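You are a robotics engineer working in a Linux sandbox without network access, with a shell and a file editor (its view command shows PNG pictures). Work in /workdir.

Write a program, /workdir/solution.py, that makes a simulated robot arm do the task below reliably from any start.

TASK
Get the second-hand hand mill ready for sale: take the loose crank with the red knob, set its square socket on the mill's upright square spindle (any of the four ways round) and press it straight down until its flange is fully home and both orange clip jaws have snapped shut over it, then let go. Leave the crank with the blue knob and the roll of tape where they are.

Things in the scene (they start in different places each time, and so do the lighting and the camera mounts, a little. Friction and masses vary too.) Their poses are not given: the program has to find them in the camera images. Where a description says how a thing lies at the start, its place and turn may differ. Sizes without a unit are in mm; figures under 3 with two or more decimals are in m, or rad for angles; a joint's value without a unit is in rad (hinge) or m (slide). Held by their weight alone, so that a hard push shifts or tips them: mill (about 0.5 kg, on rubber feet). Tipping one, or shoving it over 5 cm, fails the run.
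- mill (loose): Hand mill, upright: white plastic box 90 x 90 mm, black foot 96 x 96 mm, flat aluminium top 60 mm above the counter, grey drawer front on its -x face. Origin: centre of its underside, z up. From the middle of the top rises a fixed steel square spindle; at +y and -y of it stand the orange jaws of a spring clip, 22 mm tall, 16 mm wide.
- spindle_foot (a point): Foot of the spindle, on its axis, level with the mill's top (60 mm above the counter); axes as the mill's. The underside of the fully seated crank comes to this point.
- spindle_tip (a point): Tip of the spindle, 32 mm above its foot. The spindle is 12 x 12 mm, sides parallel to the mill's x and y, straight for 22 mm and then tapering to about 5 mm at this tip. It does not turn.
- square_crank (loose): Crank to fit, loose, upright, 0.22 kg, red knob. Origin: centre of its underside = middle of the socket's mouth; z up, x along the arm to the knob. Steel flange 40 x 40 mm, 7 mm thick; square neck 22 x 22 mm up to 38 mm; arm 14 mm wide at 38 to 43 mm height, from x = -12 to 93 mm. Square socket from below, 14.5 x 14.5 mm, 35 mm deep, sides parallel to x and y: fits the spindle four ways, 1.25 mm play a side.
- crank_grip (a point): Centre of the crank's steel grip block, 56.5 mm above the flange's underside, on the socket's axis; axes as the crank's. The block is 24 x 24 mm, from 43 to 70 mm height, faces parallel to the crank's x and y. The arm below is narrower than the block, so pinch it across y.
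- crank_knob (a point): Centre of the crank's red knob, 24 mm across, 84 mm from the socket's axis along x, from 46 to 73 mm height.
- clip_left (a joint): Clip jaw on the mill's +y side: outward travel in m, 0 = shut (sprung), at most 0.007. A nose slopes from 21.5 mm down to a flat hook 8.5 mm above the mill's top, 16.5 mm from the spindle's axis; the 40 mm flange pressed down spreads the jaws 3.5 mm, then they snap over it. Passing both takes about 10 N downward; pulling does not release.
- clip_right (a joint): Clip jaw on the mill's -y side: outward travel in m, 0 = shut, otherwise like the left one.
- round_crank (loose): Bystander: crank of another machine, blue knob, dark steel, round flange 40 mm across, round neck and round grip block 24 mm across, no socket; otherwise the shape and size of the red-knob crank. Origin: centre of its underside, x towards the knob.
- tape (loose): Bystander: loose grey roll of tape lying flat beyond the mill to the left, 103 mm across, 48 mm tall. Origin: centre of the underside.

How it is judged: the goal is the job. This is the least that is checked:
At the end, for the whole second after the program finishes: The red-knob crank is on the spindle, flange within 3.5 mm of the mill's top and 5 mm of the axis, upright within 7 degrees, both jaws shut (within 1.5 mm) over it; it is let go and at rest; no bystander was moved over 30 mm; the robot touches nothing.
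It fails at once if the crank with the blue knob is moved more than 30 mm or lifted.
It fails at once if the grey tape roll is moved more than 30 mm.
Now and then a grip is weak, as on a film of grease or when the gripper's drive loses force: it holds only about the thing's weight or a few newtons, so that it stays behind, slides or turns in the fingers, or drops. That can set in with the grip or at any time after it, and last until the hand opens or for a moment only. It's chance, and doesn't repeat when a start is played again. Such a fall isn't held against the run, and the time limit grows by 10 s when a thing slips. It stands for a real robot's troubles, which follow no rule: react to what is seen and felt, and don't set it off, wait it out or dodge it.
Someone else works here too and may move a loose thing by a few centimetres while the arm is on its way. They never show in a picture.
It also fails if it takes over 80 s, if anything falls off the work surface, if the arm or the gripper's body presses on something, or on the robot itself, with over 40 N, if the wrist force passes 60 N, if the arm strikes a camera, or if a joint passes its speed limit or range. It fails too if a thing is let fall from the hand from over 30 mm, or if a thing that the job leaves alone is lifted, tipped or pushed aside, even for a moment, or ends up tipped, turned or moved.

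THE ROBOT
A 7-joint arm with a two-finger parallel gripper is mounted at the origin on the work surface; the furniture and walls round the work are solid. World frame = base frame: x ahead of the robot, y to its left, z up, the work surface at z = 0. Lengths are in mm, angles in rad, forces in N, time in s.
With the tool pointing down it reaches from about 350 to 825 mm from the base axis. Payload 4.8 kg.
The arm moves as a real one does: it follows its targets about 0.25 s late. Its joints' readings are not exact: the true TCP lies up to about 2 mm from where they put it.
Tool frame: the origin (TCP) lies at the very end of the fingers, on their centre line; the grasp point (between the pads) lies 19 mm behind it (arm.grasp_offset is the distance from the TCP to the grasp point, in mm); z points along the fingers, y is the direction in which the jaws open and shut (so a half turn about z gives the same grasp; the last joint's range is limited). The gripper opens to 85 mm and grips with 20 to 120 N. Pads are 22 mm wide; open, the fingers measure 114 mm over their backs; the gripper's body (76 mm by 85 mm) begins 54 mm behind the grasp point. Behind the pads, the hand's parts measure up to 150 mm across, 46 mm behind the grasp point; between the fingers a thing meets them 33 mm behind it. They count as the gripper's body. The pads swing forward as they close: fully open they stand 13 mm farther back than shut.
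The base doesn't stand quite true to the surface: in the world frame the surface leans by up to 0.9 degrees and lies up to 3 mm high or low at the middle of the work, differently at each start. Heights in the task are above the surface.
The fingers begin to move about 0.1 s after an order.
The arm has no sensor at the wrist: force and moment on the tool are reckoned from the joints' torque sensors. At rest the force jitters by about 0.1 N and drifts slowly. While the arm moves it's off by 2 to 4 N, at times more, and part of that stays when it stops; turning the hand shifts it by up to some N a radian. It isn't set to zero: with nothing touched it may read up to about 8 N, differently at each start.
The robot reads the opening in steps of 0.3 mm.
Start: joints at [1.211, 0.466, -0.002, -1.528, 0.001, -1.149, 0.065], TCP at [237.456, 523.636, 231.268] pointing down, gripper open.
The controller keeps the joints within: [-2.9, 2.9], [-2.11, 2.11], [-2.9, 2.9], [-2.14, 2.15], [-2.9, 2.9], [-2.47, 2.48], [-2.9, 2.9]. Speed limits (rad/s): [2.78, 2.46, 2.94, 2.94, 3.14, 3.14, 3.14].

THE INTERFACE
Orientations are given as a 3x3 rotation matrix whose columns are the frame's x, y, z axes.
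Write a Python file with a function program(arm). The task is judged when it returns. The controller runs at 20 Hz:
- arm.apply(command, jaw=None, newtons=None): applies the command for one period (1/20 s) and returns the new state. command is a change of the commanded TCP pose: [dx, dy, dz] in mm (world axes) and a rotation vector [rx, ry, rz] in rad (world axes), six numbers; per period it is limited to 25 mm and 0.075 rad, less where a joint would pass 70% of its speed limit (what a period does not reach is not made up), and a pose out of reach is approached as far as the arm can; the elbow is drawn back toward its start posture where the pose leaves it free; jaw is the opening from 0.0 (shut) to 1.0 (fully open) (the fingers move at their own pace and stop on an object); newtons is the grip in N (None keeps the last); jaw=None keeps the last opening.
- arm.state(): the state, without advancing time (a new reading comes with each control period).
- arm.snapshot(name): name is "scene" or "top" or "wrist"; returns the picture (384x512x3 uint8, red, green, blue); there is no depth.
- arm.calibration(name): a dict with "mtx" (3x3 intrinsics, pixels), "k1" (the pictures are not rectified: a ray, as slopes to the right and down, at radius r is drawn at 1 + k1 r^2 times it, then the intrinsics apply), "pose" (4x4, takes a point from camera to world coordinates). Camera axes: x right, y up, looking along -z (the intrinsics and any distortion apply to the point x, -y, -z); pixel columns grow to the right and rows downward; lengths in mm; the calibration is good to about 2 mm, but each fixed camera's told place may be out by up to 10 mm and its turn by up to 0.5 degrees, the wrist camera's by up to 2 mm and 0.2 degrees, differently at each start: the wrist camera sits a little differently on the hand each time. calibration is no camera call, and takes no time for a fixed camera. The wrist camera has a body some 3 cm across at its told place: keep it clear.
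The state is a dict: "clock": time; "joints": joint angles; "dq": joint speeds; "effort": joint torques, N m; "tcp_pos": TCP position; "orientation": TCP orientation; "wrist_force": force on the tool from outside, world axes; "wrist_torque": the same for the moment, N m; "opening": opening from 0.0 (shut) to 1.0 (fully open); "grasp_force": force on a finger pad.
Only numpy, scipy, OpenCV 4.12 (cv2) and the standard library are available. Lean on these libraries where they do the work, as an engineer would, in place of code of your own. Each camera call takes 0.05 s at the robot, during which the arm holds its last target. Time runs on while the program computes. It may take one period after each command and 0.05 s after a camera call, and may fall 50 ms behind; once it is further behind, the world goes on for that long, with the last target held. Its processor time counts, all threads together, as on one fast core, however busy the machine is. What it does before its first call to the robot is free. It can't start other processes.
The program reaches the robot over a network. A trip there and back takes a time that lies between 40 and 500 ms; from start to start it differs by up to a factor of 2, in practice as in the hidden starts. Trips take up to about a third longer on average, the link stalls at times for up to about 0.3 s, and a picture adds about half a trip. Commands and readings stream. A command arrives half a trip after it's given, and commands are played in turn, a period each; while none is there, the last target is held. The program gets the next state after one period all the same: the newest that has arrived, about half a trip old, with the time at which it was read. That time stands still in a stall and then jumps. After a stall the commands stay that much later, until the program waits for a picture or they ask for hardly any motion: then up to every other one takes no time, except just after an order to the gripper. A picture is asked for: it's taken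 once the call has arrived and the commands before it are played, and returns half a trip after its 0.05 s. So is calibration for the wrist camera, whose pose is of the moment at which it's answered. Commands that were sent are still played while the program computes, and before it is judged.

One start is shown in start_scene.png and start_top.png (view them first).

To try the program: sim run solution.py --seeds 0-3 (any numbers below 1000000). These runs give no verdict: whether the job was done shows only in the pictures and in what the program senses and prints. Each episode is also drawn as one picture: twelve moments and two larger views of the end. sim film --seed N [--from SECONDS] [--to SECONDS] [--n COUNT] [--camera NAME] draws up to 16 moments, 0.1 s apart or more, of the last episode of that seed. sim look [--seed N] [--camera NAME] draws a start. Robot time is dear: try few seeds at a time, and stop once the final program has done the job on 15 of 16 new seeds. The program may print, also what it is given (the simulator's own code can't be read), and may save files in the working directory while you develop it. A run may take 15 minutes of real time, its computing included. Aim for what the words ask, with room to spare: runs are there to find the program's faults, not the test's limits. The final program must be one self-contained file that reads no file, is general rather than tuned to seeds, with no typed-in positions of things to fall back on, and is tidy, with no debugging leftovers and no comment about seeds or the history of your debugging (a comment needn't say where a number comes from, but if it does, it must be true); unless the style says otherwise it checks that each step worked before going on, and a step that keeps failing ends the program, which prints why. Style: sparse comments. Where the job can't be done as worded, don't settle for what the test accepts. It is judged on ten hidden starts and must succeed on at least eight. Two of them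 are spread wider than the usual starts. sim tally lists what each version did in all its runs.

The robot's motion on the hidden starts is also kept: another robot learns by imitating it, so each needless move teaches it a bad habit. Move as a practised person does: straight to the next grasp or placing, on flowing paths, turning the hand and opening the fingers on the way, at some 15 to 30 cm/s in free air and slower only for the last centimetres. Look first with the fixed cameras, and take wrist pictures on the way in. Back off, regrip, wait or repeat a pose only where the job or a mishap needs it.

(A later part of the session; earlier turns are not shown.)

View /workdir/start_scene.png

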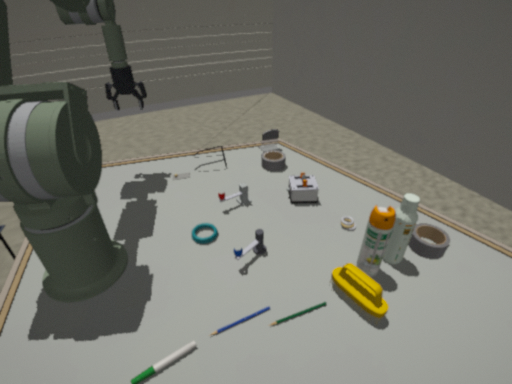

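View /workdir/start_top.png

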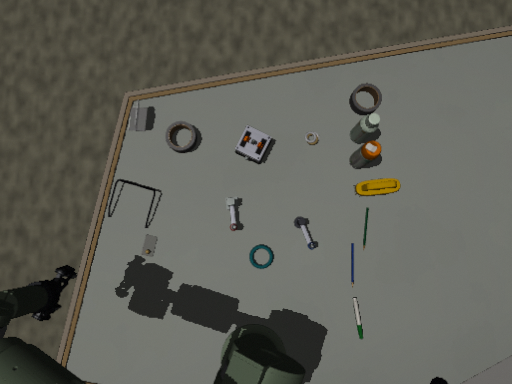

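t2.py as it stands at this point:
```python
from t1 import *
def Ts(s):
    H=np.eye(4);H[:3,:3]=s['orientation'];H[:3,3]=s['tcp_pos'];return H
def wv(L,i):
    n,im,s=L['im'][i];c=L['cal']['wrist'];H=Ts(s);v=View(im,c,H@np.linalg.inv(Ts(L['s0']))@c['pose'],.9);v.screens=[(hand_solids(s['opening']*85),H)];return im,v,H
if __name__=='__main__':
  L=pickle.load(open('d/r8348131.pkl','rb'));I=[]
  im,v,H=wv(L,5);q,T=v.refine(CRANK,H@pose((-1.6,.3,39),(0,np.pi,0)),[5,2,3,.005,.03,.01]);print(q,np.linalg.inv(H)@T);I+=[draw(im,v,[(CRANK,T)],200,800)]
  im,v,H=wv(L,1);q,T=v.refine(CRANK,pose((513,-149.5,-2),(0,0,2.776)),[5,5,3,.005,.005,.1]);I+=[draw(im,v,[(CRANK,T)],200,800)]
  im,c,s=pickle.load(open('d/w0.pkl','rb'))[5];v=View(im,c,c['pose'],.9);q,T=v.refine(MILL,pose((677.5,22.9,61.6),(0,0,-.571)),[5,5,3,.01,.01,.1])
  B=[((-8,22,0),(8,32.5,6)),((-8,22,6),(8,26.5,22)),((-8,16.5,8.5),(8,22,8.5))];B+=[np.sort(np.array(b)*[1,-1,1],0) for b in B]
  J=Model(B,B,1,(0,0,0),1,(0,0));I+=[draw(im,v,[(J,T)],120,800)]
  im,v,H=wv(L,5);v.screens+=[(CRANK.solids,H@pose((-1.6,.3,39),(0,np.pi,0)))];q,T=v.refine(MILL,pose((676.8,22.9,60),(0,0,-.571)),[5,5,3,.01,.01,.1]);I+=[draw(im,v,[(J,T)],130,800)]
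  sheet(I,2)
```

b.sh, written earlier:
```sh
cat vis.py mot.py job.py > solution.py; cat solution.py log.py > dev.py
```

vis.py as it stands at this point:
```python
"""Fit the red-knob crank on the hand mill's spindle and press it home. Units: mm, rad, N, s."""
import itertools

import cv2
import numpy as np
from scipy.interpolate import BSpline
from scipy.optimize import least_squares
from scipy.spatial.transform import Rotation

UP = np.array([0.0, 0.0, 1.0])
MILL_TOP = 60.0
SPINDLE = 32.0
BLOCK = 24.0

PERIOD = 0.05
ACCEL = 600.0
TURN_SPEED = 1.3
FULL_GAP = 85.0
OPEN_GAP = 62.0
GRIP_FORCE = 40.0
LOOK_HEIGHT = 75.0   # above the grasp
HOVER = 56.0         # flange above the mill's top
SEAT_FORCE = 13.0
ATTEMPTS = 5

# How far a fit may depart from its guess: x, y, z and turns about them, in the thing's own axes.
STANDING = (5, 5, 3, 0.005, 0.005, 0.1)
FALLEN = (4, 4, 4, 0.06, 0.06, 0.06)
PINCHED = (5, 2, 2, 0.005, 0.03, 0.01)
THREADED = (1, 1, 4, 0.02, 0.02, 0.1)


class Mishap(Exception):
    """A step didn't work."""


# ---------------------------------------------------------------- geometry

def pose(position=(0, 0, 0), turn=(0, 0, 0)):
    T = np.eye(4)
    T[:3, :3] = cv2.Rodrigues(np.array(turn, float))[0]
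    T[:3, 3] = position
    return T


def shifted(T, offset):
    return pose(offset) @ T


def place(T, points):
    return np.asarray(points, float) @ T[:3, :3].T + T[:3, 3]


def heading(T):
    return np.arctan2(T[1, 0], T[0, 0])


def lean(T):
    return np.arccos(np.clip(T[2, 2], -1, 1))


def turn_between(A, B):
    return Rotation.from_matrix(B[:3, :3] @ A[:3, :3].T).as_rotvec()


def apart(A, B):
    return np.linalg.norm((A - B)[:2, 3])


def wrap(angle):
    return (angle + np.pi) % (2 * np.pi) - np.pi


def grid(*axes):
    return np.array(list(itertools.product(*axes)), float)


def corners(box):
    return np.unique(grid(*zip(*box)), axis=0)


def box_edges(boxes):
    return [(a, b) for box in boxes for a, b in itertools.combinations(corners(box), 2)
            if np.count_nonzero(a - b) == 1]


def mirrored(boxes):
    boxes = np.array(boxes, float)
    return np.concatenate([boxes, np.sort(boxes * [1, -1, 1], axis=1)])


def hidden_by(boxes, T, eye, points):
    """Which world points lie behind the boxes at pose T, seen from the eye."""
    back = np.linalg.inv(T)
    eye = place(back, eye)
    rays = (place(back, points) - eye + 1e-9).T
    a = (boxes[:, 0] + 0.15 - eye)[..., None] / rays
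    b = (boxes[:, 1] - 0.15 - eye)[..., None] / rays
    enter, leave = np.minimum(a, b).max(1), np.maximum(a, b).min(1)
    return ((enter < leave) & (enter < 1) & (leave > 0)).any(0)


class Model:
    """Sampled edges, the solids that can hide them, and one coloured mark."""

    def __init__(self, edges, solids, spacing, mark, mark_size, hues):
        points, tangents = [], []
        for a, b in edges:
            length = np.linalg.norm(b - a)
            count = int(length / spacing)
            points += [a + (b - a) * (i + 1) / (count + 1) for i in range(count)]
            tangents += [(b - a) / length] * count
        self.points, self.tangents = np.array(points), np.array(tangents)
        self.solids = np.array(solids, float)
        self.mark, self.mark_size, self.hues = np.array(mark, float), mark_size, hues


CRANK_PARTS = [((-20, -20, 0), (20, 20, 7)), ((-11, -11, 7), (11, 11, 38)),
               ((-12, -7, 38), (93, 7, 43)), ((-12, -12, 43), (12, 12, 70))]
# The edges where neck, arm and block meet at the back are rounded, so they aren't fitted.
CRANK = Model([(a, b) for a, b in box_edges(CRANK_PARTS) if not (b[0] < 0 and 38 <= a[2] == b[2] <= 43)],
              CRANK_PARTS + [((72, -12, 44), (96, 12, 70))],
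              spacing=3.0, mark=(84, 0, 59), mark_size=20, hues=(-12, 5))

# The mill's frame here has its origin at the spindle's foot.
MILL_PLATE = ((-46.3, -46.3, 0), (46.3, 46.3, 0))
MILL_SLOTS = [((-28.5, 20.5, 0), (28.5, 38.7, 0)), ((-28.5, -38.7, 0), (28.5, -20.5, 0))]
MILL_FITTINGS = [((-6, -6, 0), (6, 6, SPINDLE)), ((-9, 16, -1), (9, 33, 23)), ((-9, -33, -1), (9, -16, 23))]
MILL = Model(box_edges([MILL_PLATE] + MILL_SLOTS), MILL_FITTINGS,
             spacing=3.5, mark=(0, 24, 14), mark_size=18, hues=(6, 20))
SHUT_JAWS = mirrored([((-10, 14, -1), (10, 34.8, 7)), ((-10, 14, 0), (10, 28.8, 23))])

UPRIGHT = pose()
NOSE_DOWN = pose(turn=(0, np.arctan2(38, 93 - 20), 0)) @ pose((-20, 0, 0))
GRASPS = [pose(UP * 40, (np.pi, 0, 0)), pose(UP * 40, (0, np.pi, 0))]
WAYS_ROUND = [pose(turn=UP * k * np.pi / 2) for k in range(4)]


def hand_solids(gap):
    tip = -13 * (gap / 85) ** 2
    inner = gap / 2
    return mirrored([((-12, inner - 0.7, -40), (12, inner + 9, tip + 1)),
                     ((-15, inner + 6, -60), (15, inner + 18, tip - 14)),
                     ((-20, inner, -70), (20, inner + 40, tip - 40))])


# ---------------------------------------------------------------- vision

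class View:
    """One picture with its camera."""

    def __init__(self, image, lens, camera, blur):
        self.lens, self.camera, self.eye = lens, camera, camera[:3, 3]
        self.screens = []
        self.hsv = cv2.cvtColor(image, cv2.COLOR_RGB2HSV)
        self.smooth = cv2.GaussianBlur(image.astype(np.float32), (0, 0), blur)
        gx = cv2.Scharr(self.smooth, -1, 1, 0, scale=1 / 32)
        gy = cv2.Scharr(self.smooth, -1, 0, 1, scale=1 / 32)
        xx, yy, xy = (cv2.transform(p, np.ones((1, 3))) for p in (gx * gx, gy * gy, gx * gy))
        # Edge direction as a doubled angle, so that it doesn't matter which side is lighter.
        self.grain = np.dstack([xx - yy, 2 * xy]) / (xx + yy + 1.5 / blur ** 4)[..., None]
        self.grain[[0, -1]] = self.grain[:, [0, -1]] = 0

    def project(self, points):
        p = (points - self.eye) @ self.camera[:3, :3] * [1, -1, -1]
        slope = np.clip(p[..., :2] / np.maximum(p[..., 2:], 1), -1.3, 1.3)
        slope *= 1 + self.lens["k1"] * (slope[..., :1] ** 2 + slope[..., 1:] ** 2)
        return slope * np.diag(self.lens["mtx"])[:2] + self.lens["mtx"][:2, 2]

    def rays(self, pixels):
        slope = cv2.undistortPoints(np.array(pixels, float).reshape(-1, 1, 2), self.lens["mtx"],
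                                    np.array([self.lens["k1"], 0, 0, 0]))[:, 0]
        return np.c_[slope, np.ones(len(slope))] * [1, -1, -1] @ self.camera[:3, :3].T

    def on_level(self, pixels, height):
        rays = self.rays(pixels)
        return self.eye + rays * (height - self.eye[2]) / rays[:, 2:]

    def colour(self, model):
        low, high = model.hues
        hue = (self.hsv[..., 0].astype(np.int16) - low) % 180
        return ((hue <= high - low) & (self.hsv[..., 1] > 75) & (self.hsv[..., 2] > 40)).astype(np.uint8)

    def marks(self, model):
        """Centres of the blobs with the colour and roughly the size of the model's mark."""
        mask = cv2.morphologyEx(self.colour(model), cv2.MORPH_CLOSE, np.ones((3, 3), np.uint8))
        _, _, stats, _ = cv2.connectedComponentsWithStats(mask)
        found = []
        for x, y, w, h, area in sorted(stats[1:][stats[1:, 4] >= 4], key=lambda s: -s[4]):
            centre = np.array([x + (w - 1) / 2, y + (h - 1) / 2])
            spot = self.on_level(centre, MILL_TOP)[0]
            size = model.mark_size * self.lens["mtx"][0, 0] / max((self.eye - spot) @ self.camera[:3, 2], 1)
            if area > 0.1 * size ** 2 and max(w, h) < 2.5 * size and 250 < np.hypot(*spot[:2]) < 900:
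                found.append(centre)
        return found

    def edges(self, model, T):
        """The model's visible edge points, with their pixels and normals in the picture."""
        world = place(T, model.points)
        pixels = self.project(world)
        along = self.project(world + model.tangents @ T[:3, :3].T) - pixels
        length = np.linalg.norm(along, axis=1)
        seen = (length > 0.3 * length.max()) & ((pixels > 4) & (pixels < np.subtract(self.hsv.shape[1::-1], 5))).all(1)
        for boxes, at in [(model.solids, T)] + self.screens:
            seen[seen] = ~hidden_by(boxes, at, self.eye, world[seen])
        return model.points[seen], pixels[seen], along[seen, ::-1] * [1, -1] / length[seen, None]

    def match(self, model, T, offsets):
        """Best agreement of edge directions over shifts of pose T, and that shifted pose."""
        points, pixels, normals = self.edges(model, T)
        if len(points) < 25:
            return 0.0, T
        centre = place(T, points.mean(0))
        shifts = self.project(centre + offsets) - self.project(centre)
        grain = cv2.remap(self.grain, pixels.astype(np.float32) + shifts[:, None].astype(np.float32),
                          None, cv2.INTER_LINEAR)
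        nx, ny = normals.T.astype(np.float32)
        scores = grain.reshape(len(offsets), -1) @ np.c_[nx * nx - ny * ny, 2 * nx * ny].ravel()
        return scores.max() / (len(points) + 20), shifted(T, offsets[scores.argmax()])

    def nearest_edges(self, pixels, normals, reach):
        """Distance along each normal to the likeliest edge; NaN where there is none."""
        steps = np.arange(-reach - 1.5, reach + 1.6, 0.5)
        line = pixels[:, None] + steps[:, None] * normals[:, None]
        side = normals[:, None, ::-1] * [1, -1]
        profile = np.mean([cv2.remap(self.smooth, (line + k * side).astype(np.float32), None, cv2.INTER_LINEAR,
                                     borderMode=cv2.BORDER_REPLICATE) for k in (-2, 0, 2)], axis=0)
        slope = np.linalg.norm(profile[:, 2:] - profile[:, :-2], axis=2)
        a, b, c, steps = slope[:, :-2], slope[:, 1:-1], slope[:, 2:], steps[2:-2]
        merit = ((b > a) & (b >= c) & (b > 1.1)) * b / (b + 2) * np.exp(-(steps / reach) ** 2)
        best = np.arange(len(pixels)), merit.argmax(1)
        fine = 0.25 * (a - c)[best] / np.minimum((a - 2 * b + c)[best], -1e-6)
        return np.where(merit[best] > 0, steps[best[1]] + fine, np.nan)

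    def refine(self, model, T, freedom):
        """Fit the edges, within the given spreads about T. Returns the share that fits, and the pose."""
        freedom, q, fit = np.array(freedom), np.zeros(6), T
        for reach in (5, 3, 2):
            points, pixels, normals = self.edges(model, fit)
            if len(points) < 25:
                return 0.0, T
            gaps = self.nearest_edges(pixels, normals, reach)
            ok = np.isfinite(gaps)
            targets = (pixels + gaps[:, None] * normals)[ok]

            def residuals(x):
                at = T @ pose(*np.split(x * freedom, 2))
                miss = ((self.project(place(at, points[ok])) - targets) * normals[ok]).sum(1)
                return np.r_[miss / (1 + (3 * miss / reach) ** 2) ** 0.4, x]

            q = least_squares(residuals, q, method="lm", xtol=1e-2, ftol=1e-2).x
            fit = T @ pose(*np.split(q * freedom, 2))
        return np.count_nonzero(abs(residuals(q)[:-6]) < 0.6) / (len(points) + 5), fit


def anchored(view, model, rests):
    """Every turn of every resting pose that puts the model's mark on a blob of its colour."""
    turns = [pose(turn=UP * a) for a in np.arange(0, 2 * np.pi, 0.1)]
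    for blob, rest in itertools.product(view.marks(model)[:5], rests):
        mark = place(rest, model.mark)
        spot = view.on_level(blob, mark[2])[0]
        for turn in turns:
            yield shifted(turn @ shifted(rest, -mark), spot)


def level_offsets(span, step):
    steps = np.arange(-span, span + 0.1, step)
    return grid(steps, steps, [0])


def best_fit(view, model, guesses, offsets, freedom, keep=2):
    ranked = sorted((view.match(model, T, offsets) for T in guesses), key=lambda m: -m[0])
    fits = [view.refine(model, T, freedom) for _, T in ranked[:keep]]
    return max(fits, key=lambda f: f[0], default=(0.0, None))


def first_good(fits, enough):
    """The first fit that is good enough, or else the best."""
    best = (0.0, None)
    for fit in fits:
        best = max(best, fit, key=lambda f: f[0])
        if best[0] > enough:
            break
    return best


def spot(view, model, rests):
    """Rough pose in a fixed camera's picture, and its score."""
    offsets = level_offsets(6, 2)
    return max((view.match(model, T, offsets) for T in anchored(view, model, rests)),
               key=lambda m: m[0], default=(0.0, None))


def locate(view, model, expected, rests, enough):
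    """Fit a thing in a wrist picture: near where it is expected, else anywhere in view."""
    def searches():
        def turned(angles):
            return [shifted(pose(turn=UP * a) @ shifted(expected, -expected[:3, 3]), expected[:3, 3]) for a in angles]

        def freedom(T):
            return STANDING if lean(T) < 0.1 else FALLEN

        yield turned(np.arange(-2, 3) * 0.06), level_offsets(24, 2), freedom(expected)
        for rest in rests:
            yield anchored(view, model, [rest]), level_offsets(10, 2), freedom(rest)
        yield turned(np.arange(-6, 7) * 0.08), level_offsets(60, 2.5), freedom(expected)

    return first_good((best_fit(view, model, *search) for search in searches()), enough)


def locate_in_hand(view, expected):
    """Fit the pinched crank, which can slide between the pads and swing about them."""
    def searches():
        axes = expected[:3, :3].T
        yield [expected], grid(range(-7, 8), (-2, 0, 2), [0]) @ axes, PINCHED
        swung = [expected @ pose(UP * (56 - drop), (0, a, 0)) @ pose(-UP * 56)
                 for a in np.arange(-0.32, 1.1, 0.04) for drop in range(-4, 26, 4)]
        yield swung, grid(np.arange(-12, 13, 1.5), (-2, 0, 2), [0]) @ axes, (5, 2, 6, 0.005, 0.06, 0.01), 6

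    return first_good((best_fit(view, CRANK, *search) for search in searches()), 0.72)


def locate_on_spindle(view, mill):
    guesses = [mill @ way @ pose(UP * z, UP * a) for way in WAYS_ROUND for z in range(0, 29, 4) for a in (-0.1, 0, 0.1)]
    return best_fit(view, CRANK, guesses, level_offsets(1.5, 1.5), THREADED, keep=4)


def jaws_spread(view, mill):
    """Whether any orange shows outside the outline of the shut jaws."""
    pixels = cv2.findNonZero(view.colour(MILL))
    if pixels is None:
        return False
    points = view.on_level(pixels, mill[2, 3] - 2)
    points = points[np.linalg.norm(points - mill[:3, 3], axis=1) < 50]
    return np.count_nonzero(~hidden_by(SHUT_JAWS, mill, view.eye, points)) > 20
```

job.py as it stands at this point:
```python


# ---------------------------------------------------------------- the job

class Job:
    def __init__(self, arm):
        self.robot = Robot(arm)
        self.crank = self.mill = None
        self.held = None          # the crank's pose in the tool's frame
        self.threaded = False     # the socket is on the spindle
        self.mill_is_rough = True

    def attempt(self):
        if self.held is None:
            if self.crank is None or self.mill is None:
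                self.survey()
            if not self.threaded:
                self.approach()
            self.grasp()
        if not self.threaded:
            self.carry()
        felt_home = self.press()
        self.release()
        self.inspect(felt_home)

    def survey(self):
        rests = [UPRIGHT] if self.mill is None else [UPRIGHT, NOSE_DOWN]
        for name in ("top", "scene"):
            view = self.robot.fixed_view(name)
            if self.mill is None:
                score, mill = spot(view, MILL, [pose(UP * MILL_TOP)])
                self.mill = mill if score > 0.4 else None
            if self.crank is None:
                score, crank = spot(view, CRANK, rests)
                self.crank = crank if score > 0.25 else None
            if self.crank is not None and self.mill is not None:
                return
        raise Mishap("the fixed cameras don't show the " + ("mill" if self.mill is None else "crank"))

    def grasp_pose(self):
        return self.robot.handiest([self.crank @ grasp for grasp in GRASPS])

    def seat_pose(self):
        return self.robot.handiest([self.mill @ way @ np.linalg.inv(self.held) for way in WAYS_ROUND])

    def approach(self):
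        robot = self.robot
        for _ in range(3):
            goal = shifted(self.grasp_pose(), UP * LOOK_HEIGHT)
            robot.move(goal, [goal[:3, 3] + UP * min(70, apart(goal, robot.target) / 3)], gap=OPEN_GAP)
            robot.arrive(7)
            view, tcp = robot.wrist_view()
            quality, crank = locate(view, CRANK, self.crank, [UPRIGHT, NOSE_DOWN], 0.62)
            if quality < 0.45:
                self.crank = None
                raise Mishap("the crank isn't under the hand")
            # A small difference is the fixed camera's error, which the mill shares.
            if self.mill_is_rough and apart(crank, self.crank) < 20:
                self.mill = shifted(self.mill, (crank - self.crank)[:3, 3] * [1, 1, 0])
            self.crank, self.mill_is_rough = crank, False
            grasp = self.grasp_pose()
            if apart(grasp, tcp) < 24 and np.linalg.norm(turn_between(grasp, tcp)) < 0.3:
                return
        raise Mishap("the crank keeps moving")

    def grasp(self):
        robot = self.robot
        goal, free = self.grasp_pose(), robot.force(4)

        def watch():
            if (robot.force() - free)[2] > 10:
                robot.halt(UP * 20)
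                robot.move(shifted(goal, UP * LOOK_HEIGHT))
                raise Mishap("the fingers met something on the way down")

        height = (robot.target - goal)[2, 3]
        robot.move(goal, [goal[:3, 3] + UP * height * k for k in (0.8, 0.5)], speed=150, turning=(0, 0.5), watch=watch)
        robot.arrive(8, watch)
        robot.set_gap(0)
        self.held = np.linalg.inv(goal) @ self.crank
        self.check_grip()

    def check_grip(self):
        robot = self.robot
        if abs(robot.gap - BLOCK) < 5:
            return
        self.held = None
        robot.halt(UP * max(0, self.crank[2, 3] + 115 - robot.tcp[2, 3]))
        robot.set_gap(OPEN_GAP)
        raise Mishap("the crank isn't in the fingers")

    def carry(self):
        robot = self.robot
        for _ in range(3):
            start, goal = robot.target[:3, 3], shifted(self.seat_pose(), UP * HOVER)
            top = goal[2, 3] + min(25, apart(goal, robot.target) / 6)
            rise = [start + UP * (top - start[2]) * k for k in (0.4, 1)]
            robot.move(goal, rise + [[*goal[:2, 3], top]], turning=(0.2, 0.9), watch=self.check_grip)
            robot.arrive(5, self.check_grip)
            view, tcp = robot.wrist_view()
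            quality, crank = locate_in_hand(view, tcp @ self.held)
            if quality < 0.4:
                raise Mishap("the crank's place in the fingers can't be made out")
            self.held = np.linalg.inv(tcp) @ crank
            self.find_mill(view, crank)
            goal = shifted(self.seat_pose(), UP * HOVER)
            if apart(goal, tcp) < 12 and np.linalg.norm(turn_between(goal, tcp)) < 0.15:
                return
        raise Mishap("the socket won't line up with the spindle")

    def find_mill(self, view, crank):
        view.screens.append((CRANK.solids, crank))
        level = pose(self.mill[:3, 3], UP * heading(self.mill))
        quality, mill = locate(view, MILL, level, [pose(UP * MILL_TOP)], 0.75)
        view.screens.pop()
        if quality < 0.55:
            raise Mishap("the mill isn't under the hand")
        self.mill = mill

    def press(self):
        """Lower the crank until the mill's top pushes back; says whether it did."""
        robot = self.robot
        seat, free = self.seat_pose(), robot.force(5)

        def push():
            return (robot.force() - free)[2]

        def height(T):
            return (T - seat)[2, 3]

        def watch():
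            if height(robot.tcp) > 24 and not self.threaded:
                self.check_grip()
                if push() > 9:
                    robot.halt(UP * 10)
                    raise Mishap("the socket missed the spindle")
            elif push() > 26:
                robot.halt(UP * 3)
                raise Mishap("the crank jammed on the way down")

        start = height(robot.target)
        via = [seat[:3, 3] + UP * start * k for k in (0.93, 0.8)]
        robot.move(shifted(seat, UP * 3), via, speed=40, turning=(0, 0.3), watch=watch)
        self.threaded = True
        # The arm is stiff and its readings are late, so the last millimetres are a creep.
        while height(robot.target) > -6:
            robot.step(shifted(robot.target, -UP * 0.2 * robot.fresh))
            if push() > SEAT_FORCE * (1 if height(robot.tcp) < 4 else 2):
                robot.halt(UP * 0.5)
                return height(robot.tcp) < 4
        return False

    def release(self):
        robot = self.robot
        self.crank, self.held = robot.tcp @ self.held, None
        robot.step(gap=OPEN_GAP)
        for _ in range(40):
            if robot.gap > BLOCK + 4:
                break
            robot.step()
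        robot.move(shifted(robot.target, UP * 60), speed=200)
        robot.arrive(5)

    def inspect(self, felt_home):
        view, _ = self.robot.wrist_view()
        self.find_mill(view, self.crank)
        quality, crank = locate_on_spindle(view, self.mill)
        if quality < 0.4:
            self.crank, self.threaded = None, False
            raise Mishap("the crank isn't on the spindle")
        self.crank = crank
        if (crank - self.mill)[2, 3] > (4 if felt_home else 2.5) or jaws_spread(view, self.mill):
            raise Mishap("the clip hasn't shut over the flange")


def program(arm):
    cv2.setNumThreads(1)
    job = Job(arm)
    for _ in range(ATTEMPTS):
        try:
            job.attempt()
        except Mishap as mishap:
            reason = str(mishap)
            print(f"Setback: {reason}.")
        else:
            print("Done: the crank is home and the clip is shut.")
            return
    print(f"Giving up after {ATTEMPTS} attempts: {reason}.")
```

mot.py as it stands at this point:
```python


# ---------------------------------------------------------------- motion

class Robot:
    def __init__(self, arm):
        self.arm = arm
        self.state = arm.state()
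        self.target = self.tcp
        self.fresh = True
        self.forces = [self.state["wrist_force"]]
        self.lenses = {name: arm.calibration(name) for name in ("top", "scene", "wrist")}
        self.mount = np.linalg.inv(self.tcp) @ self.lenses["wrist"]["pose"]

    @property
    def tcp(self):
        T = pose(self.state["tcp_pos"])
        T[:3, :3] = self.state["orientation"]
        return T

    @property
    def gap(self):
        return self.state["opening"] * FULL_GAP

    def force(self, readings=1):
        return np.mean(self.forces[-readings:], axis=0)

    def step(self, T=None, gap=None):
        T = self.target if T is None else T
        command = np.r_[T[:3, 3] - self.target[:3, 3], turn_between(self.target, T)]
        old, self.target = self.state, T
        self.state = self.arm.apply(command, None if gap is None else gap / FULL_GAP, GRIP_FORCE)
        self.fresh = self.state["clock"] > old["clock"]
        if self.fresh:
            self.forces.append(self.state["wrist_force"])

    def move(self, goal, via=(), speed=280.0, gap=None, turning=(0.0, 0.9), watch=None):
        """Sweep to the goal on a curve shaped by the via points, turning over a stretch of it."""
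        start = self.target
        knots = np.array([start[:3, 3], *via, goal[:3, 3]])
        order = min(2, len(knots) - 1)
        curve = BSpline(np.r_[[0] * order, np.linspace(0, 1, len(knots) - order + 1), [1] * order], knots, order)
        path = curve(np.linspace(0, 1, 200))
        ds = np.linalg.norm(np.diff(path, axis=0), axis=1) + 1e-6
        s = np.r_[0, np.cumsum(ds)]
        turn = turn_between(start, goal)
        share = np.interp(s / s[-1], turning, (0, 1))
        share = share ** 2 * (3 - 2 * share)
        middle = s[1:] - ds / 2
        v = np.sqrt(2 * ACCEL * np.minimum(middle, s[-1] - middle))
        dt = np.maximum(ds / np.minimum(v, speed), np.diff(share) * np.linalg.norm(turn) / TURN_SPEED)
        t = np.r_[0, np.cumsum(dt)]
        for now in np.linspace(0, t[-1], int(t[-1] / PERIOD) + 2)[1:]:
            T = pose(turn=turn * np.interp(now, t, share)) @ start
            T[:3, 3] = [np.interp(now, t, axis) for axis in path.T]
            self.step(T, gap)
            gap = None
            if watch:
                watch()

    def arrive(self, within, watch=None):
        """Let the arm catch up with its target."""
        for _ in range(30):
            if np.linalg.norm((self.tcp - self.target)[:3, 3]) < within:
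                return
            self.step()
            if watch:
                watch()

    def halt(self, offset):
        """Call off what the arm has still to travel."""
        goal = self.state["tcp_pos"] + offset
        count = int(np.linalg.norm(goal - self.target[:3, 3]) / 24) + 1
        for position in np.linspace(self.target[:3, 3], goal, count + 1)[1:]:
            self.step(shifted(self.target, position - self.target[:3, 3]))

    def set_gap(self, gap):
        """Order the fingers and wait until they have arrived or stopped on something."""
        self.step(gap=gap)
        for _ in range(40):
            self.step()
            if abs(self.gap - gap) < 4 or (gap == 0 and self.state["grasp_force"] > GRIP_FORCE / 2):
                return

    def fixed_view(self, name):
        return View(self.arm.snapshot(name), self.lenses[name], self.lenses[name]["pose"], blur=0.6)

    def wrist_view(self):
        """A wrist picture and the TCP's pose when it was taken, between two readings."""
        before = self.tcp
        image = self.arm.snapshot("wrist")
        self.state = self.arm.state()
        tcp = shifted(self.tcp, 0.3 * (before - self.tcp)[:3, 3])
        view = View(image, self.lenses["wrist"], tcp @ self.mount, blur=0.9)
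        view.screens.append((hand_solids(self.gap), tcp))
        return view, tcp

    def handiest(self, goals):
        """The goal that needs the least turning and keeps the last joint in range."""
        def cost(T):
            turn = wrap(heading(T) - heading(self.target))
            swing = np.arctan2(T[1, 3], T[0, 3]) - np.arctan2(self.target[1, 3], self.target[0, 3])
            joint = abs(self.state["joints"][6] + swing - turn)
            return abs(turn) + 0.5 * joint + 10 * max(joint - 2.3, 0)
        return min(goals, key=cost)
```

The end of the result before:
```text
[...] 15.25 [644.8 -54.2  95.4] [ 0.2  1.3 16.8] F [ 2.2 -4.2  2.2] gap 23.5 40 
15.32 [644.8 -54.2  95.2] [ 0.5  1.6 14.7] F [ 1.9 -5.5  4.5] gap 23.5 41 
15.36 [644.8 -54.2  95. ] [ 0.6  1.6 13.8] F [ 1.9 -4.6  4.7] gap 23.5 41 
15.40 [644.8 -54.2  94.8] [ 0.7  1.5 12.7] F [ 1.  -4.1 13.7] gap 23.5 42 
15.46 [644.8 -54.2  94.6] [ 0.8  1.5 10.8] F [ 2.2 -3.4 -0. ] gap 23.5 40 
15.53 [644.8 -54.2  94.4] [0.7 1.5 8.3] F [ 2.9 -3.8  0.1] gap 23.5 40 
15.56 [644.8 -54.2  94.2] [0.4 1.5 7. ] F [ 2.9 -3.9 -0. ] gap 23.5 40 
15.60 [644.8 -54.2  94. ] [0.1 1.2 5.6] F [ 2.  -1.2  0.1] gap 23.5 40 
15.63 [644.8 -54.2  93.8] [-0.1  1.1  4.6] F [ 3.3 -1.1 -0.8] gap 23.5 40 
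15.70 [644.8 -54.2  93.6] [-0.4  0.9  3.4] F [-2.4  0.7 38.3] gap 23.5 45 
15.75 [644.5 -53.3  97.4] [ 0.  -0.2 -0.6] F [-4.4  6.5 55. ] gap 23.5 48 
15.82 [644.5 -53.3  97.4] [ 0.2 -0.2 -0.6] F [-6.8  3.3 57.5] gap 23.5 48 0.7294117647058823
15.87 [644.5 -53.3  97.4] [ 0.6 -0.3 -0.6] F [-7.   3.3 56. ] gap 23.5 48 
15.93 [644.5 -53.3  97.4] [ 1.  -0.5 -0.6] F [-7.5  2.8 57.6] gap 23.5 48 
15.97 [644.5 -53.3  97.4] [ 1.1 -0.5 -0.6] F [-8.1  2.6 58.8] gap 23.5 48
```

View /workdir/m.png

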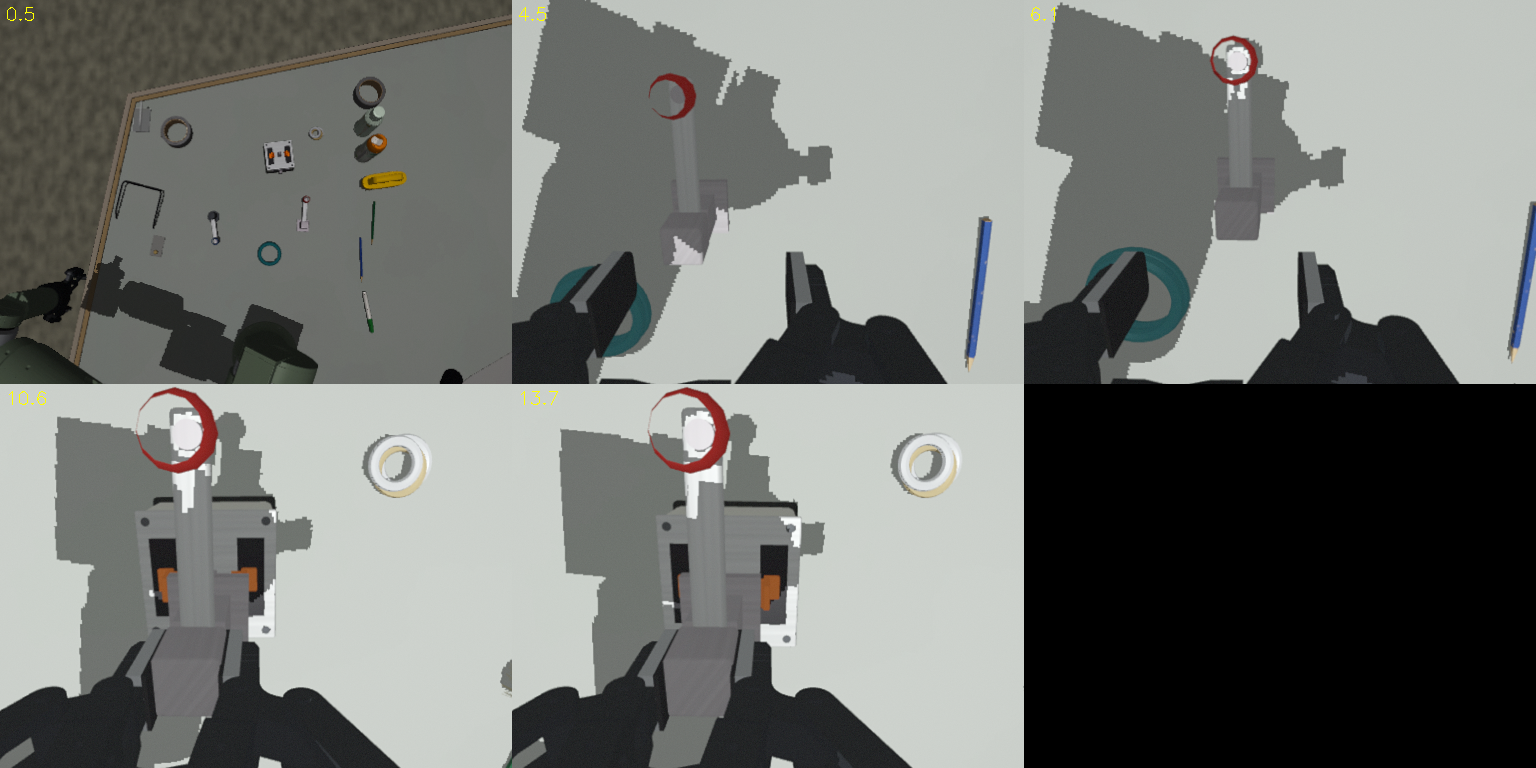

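```bash
cd /workdir; cat > t3.py <<'E'
from t2 import *
def resid(v,m,T):
    P,px,n=v.edges(m,T);g=v.nearest_edges(px,n,2);idx=[np.argmin(abs(m.points-p).sum(1)) for p in P];D={}
    for p,t,x,nn,pp in zip(P,m.tangents[idx],g,n,px):
        k=tuple('*' if abs(a)>.5 else float(b) for a,b in zip(t,p));ax=1 if abs(t[1])<.5 else 0
        e=np.eye(3)[ax]*np.sign(p[ax]);D.setdefault(k,[]).append(x/((v.project(place(T,p+e))-pp)@nn))
    print('   ',' '.join('%s:%.2f'%(','.join(map(lambda a:a if a=='*' else '%g'%a,k)),np.nanmedian(x)) for k,x in D.items() if np.isfinite(x).sum()>2))
I=[]
for f,G,m in(('7663392',1,(677.4,23.3,-32.7)),('8744279',1,(641.9,-10.6,-148.9)),('8062260',0,(608.2,22,-27.4)),('836035',0,(651,-56,6))):
    L=pickle.load(open(f'd/r{f}.pkl','rb'))
    for i in range(2,len(L['im'])):
        im,v,H=wv(L,i)
        if L['im'][i][2]['opening']>.5:continue
        q,T=locate_in_hand(v,H@np.linalg.inv(GRASPS[G]))
        for k in range(3):q,T=v.refine(CRANK,T,(5,5,5,.005,.03,.01))
        print(f,q,(np.linalg.inv(H)@T)[:3,3]);resid(v,CRANK,T);v.screens.append((CRANK.solids,T))
        q,M=locate(v,MILL,pose((*m[:2],57),UP*np.radians(m[2])),[],.7)
        for k in range(2):q,M=v.refine(MILL,M,STANDING)
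        print('  mill',M[:3,3],H[2,3]);resid(v,MILL,M)
    I.append(draw(im,v,[(CRANK,T)],260,800))
sheet(I[2:],2)
E
python3 t3.py
```

View /workdir/m.png

```text
7663392 0.8257575757575758 [ 1.32  0.41 35.81]
    -20,*,0:-0.08 -20,*,7:-0.02 *,-20,7:0.12 *,20,0:0.01 *,20,7:0.09 -11,-11,*:0.18 -11,*,7:-0.01 -11,11,*:-0.26 *,11,7:-0.19 *,-7,43:-0.02 -12,-12,*:0.03 -12,*,70:-0.07 *,-12,70:-0.01 -12,12,*:0.23 12,*,70:-0.83
  mill [678.14  24.93  59.59] 157.3834180255491
    -46.3,*,0:-0.13 *,-46.3,0:0.11 *,46.3,0:0.06 46.3,*,0:0.08 *,20.5,0:0.05 *,38.7,0:-0.08 28.5,*,0:-0.29 -28.5,*,0:0.20 *,-38.7,0:-0.19 *,-20.5,0:-0.05
8744279 0.7950819672131147 [ 1.49 -1.67 35.3 ]
    -20,*,0:-0.09 -20,*,7:0.08 *,-20,7:0.01 *,20,0:-0.13 *,20,7:0.19 -11,-11,*:0.30 -11,*,7:-0.06 -11,11,*:0.59 *,11,7:0.05 *,-7,43:0.12 -12,-12,*:-0.10 -12,*,70:-0.05 -12,12,*:0.06 12,*,70:-0.59
  mill [642.98 -10.16  55.15] 156.89826107193807
    -46.3,*,0:0.12 *,-46.3,0:-0.07 *,46.3,0:-0.12 -28.5,*,0:-0.59 *,20.5,0:0.09 *,38.7,0:0.06 28.5,*,0:0.47 *,-38.7,0:0.03 *,-20.5,0:0.06
8062260 0.5850340136054422 [-0.47  0.4  41.3 ]
    *,-20,0:-0.02 *,-20,7:0.14 *,20,7:0.23 20,*,0:-0.05 20,*,7:0.06 *,-11,7:0.18 11,-11,*:-0.01 11,11,*:0.03 *,-7,38:-0.09 *,-7,43:0.17 *,7,43:0.05 -12,*,70:-0.35 12,*,43:0.84 12,*,70:-0.06
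  mill [609.29  23.73  55.22] 156.8105025179516
    -46.3,*,0:-0.09 *,46.3,0:0.26 46.3,*,0:-0.03 -28.5,*,0:0.16 *,20.5,0:-0.20 *,38.7,0:-0.64 28.5,*,0:-0.53 *,-20.5,0:0.24
8062260 0.5903614457831325 [ 2.14  0.65 40.38]
    *,-20,0:-0.05 *,-20,7:-0.00 *,20,7:0.02 20,*,0:-0.14 20,*,7:0.24 *,-11,7:-0.03 11,-11,*:0.13 11,11,*:-0.60 *,-7,38:-0.04 *,-7,43:-0.01 *,7,43:-0.19 -12,*,70:-0.14 12,-12,*:0.01 12,*,43:0.12 12,*,70:-0.04 12,12,*:0.07
  mill [606.64  23.06  52.94] 152.8972169352849
    -46.3,*,0:-0.06 *,-46.3,0:-0.15 *,46.3,0:0.28 46.3,*,0:-0.00 *,20.5,0:-0.35 *,38.7,0:-0.45 28.5,*,0:-0.10
836035 0.7791411042944786 [ 1.12 -0.26 37.32]
    *,-20,0:0.07 *,-20,7:0.20 *,20,7:0.19 20,*,0:-0.10 20,*,7:0.15 *,-11,7:0.05 11,-11,*:-0.07 11,11,*:-0.05 *,-7,38:-0.46 *,-7,43:0.04 *,7,43:-0.08 -12,*,70:-0.28 12,-12,*:0.30 12,*,43:0.94 12,*,70:-0.15 12,12,*:0.06
  mill [652.37 -56.16  55.52] 157.08301644646653
    *,-46.3,0:0.07 *,46.3,0:-0.03 46.3,*,0:0.47 -28.5,*,0:0.69 *,38.7,0:-0.02 28.5,*,0:-0.97 *,-38.7,0:-0.17 *,-20.5,0:0.01
836035 0.7222222222222222 [ 0.97 -0.24 37.63]
    *,-20,0:0.01 *,-20,7:0.19 *,20,7:0.41 20,*,0:-0.08 20,*,7:0.10 *,-11,7:0.05 11,-11,*:-0.13 11,11,*:-0.04 *,-7,38:-0.51 *,-7,43:0.02 *,7,43:-0.12 -12,*,70:-0.24 12,-12,*:0.36 12,*,43:-1.13 12,*,70:-0.17 12,12,*:0.06
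  mill [645.61 -54.18  56.01] 150.21520299176927
    *,-46.3,0:-0.18 *,46.3,0:0.05 46.3,*,0:0.41 *,38.7,0:-0.06 28.5,*,0:-0.86 -28.5,*,0:0.42 *,-38.7,0:-0.00 *,-20.5,0:0.01
```

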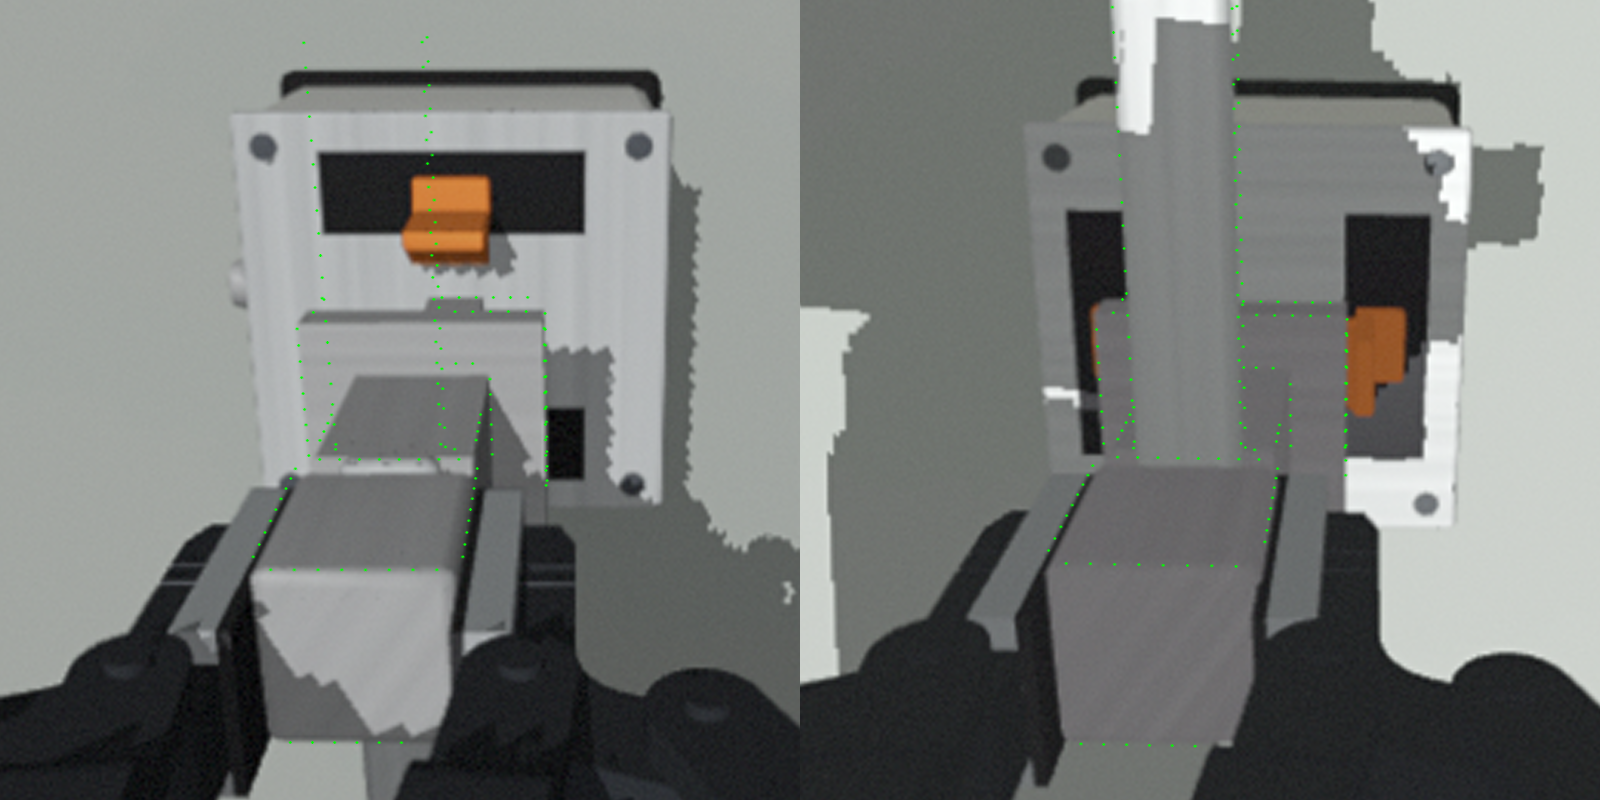

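```bash
cd /workdir; cat > ed.py <<'E'
def rep(f,*prs):
    s=open(f).read()
    for a,b in zip(prs[::2],prs[1::2]):
        if isinstance(a,tuple):
            i=s.index(a[0]);j=s.index(a[1],i);s=s[:i]+b+s[j:]
        else:
            assert a in s,a
            s=s.replace(a,b)
    open(f,'w').write(s)
E
python3 - <<'E'
from ed import rep
rep('vis.py',"((-46.3, -46.3, 0), (46.3, 46.3, 0))","((-46, -46, -4), (46, 46, 0))",
"[((-28.5, 20.5, 0), (28.5, 38.7, 0)), ((-28.5, -38.7, 0), (28.5, -20.5, 0))]","mirrored([((-28.4, 20.4, 0), (28.4, 38.5, 0))])",
"[((-6, -6, 0), (6, 6, SPINDLE)), ((-9, 16, -1), (9, 33, 23)), ((-9, -33, -1), (9, -16, 23))]","[((-6, -6, 0), (6, 6, SPINDLE)), *mirrored([((-9, 16, -1), (9, 33, 23))])]",
"box_edges([MILL_PLATE] + MILL_SLOTS), MILL_FITTINGS","box_edges([MILL_PLATE, *MILL_SLOTS]), [MILL_PLATE, *MILL_FITTINGS]",
"GRIP_FORCE = 40.0","GRIP_FORCE = 30.0","SEAT_FORCE = 13.0","CREEP_FROM = 6.0     # likewise\nCREEP_SPEED = 3.0\nSEAT_FORCE = 8.0",
"meet at the back are","meet are","if not (b[0] < 0 and 38","if not (b[0] <= 12 and 38")
rep('job.py',
'''        self.inspect(felt_home)
''','''        if felt_home:
            self.withdraw()
            self.inspect(tolerance=4)
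        else:
            self.inspect(tolerance=2.5)
            self.withdraw()
''',
"apart(crank, self.crank) < 20","apart(crank, self.crank) < 18",
('''        for _ in range(3):
            start, goal = robot.target''','''            view, tcp'''),'''        for hover in (HOVER, SPINDLE + 12, SPINDLE + 12):
            start, goal = robot.target[:3, 3], shifted(self.seat_pose(), UP * hover)
            if goal[2, 3] > start[2] + 15:
                top = goal[2, 3] + min(25, apart(goal, robot.target) / 6)
                rise = [start + UP * (top - start[2]) * k for k in (0.4, 1)]
                robot.move(goal, rise + [[*goal[:2, 3], top]], turning=(0.2, 0.9), watch=self.check_grip)
            else:
                robot.move(goal, watch=self.check_grip)
            robot.arrive(5, self.check_grip)
''',
'''            goal = shifted(self.seat_pose(), UP * HOVER)
            if apart(goal, tcp) < 12 and np.linalg.norm(turn_between(goal, tcp)) < 0.15:''','''            seat = self.seat_pose()
            if apart(seat, goal) < 5 and np.linalg.norm(turn_between(seat, goal)) < 0.12:''',
("        def watch():\n            if height(robot.tcp)","    def inspect"),'''        def watch():
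            self.threaded |= height(robot.tcp) < 20
            if not self.threaded:
                self.check_grip()
            if push() > (9 if height(robot.tcp) > SPINDLE - 3 else 26):
                robot.halt(UP * 3)
                if self.threaded:
                    self.release()
                raise Mishap("the crank caught on the way down")

        start = height(robot.target)
        end = min(start, CREEP_FROM)
        via = [seat[:3, 3] + UP * (end + (start - end) * k) for k in (0.95, 0.8)]
        robot.move(shifted(seat, UP * end), via, speed=35, turning=(0, 0.3), watch=watch)
        # The arm is stiff and its readings are late, so the last millimetres are a creep.
        while height(robot.target) > -5:
            robot.step(shifted(robot.target, -UP * CREEP_SPEED * PERIOD * robot.fresh))
            if push() > SEAT_FORCE and height(robot.tcp) < CREEP_FROM + 1:
                robot.halt(UP * 2)
                return True
            watch()
        return False

    def release(self):
        self.crank, self.held = self.robot.tcp @ self.held, None
        self.robot.order_gap(OPEN_GAP, until=lambda: self.robot.gap > BLOCK + 4)

    def withdraw(self):
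        self.robot.move(shifted(self.robot.target, UP * 60), speed=200)
        self.robot.arrive(5)

''',
"def inspect(self, felt_home)","def inspect(self, tolerance)","(4 if felt_home else 2.5)","tolerance",
"robot.set_gap(0)",'robot.order_gap(0, until=lambda: robot.state["grasp_force"] > GRIP_FORCE / 2 or robot.gap < BLOCK + 0.5)',
"robot.set_gap(OPEN_GAP)","robot.order_gap(OPEN_GAP, until=lambda: robot.gap > OPEN_GAP - 15)")
rep('mot.py',("    def set_gap","    def fixed_view"),'''    def order_gap(self, gap, until):
        self.step(gap=gap)
        for _ in range(40):
            if until():
                return
            self.step()

''')
E
sh b.sh; sim run dev.py --seeds 2-7 | grep -v drawn
```

```text
seed 2: ran (16.87 s, 0.98 s of it while the program computed)
  peaks (forces smoothed over 0.04 s; joint_speed as a share of its limit): {'wrist_N': 17.28, 'joint_speed': 0.28}; upsets: ['square_crank was moved 19 mm at 3.4 s']
  printed:
    0.00 spot M 0.78 [621.23  28.83  60.  ] [  0.     0.   -27.68] 
    0.00 spot C 0.49 [ 481.2 -170.5    0. ] [  0.     0.   -56.33] 
    4.33 locate C 0.66 [ 491.17 -179.96   -6.49] [  0.04   0.1  -57.97] 
    8.49 locate_in_hand C 0.66 [2.25 0.   1.41] [ 0.43 -1.24 -0.03] 
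    8.49 locate M 0.88 [606.55  27.01  56.25] [  0.01   0.01 -27.92] 
    9.79 locate_in_hand C 0.74 [-2.15  0.13 -0.07] [ 0.06  1.66 -0.15] 
    9.79 locate M 0.93 [608.    27.03  57.25] [  0.1   -0.05 -27.78] 
    13.89 press True at 0.4
    15.34 locate M 0.93 [606.24  26.11  54.95] [  0.05   0.03 -27.83] 
    15.34 locate_on_spindle C 0.70 [2.02 0.14 3.3 ] [ 0.16  0.29 -0.71] False
    Done: the crank is home and the clip is shut.
    d/r4133796.pkl
seed 3: ran (18.44 s, 0.96 s of it while the program computed)
  peaks (forces smoothed over 0.04 s; joint_speed as a share of its limit): {'wrist_N': 29.03, 'joint_speed': 0.29}; upsets: ['square_crank was moved 25 mm at 3.0 s']
  printed:
    0.00 spot M 0.78 [656.2  -65.97  60.  ] [0.   0.   5.73] 
    0.00 spot C 0.61 [ 422.76 -143.2     0.  ] [ 0.    0.   -4.77] 
    4.56 locate C 0.61 [ 406.11 -113.72   -5.16] [ 0.02 -0.17 -3.74] 
    6.12 locate C 0.75 [ 405.74 -113.08   -8.53] [-0.05 -0.28 -3.62] 
    10.56 locate_in_hand C 0.75 [0.62 0.33 0.39] [ 0.35 -0.47 -0.23] 
    10.56 locate M 0.79 [651.85 -56.25  57.26] [-0.04  0.    6.08] 
    11.81 locate_in_hand C 0.74 [-0.07 -0.15  0.09] [0.12 1.94 0.1 ] 
    11.81 locate M 0.78 [652.07 -56.42  57.88] [-0.01 -0.06  5.92] 
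    15.12 press True at 2.5
    16.89 locate M 0.85 [650.91 -56.9   56.25] [ 0.06 -0.06  6.24] 
    16.89 locate_on_spindle C 0.74 [-0.67 -0.08 -1.41] [-0.53 -0.76  0.04] False
    Done: the crank is home and the clip is shut.
    d/r4751263.pkl
seed 4: ran (16.97 s, 0.46 s of it while the program computed)
  peaks (forces smoothed over 0.04 s; joint_speed as a share of its limit): {'wrist_N': 16.81, 'joint_speed': 0.22}
  printed:
    0.00 spot M 0.75 [657.92 112.93  60.  ] [  0.     0.   148.97] 
    0.00 spot C 0.47 [540.62 -33.84   0.  ] [   0.      0.   -136.55] 
    4.76 locate C 0.84 [541.71 -35.89  -2.87] [  -0.36   -0.11 -129.46] 
    9.27 locate_in_hand C 0.86 [ 0.29 -0.48  1.08] [-0.34 -0.29 -0.04] 
    9.27 locate M 0.92 [663.4  109.62  56.31] [  0.11   0.02 151.72] 
    13.47 press True at 1.5
    15.37 locate M 0.85 [665.02 110.27  56.38] [  0.12   0.06 151.8 ] 
    15.37 locate_on_spindle C 0.82 [-0.53  0.5   2.01] [-0.48 -0.57 90.25] False
    Done: the crank is home and the clip is shut.
    d/r3847490.pkl
seed 5: ran (13.83 s, 0.41 s of it while the program computed)
  peaks (forces smoothed over 0.04 s; joint_speed as a share of its limit): {'wrist_N': 33.69, 'joint_speed': 0.37}
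  printed:
    0.00 spot M 0.73 [551.5   73.14  60.  ] [  0.     0.   166.16] 
    0.00 spot C 0.42 [419.89 174.75   0.  ] [  0.     0.   -79.25] 
    3.46 locate C 0.82 [418.81 171.38  -0.17] [ -0.64   0.34 -82.46] 
    7.53 locate_in_hand C 0.82 [ 0.15  0.55 -1.63] [ 0.12 -0.05 -0.26] 
    7.53 locate M 0.91 [549.88  72.21  55.04] [ -0.03  -0.01 165.77] 
    10.64 press True at 3.7
    12.30 locate M 0.91 [549.86  71.07  54.3 ] [ -0.05   0.01 165.79] 
    12.30 locate_on_spindle C 0.68 [ 0.17 -0.51  0.6 ] [-0.25  0.78 89.49] False
    Done: the crank is home and the clip is shut.
    d/r1090492.pkl
seed 6: ran (17.23 s, 0.66 s of it while the program computed)
  peaks (forces smoothed over 0.04 s; joint_speed as a share of its limit): {'wrist_N': 27.95, 'joint_speed': 0.35}
  printed:
    0.00 spot M 0.67 [638.6   43.56  60.  ] [  0.     0.   171.89] 
    0.00 spot C 0.51 [489.11  73.28   0.  ] [ 0.    0.   45.84] 
    3.88 locate C 0.81 [486.41  75.23  -0.26] [ 0.27  0.05 45.16] 
    7.81 locate_in_hand C 0.68 [ 1.88 -0.26  3.19] [-0.05  0.71  0.42] 
    7.81 locate M 0.87 [635.02  46.21  58.85] [  0.05  -0.09 171.57] 
    13.76 press True at -2.5
    15.72 locate M 0.87 [632.62  46.74  59.07] [  0.07  -0.23 171.55] 
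    15.72 locate_on_spindle C 0.69 [-0.75 -0.    1.06] [  -0.39    0.49 -179.72] False
    Done: the crank is home and the clip is shut.
    d/r4336853.pkl
seed 7: ran (21.21 s, 0.54 s of it while the program computed)
  peaks (forces smoothed over 0.04 s; joint_speed as a share of its limit): {'wrist_N': 28.15, 'joint_speed': 0.28}
  printed:
    0.00 spot M 0.79 [537.51 -73.1   60.  ] [  0.     0.   160.43] 
    0.00 spot C 0.57 [ 430.98 -247.81    0.  ] [   0.      0.   -125.09] 
    5.02 locate C 0.78 [ 422.97 -253.92   -2.06] [  -0.18    0.13 -129.55] 
    9.18 locate_in_hand C 0.84 [ 0.03 -0.82 -0.93] [-0.18  0.19  0.5 ] 
    9.18 locate M 0.88 [530.24 -74.15  56.94] [ -0.06  -0.01 161.87] 
    10.44 locate_in_hand C 0.89 [ 0.33 -0.25 -1.12] [-0.15  0.22 -0.05] 
    10.44 locate M 0.87 [530.53 -74.16  57.57] [ -0.02  -0.03 161.81] 
    13.94 press True at 1.8
    15.92 locate M 0.81 [529.71 -75.61  55.9 ] [ -0.06   0.02 161.54] 
    15.92 locate_on_spindle C 0.73 [-0.5  -2.57  5.9 ] [ 0.23 -0.02 90.54] False
    Setback: the clip hasn't shut over the flange.
    17.90 press True at 6.3
    19.67 locate M 0.83 [530.34 -75.61  56.11] [ -0.05   0.01 161.7 ] 
    19.67 locate_on_spindle C 0.73 [ 0.78 -0.69 -0.27] [ 0.52  0.56 89.47] False
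    Done: the crank is home and the clip is shut.
    d/r9058621.pkl
6 run
```

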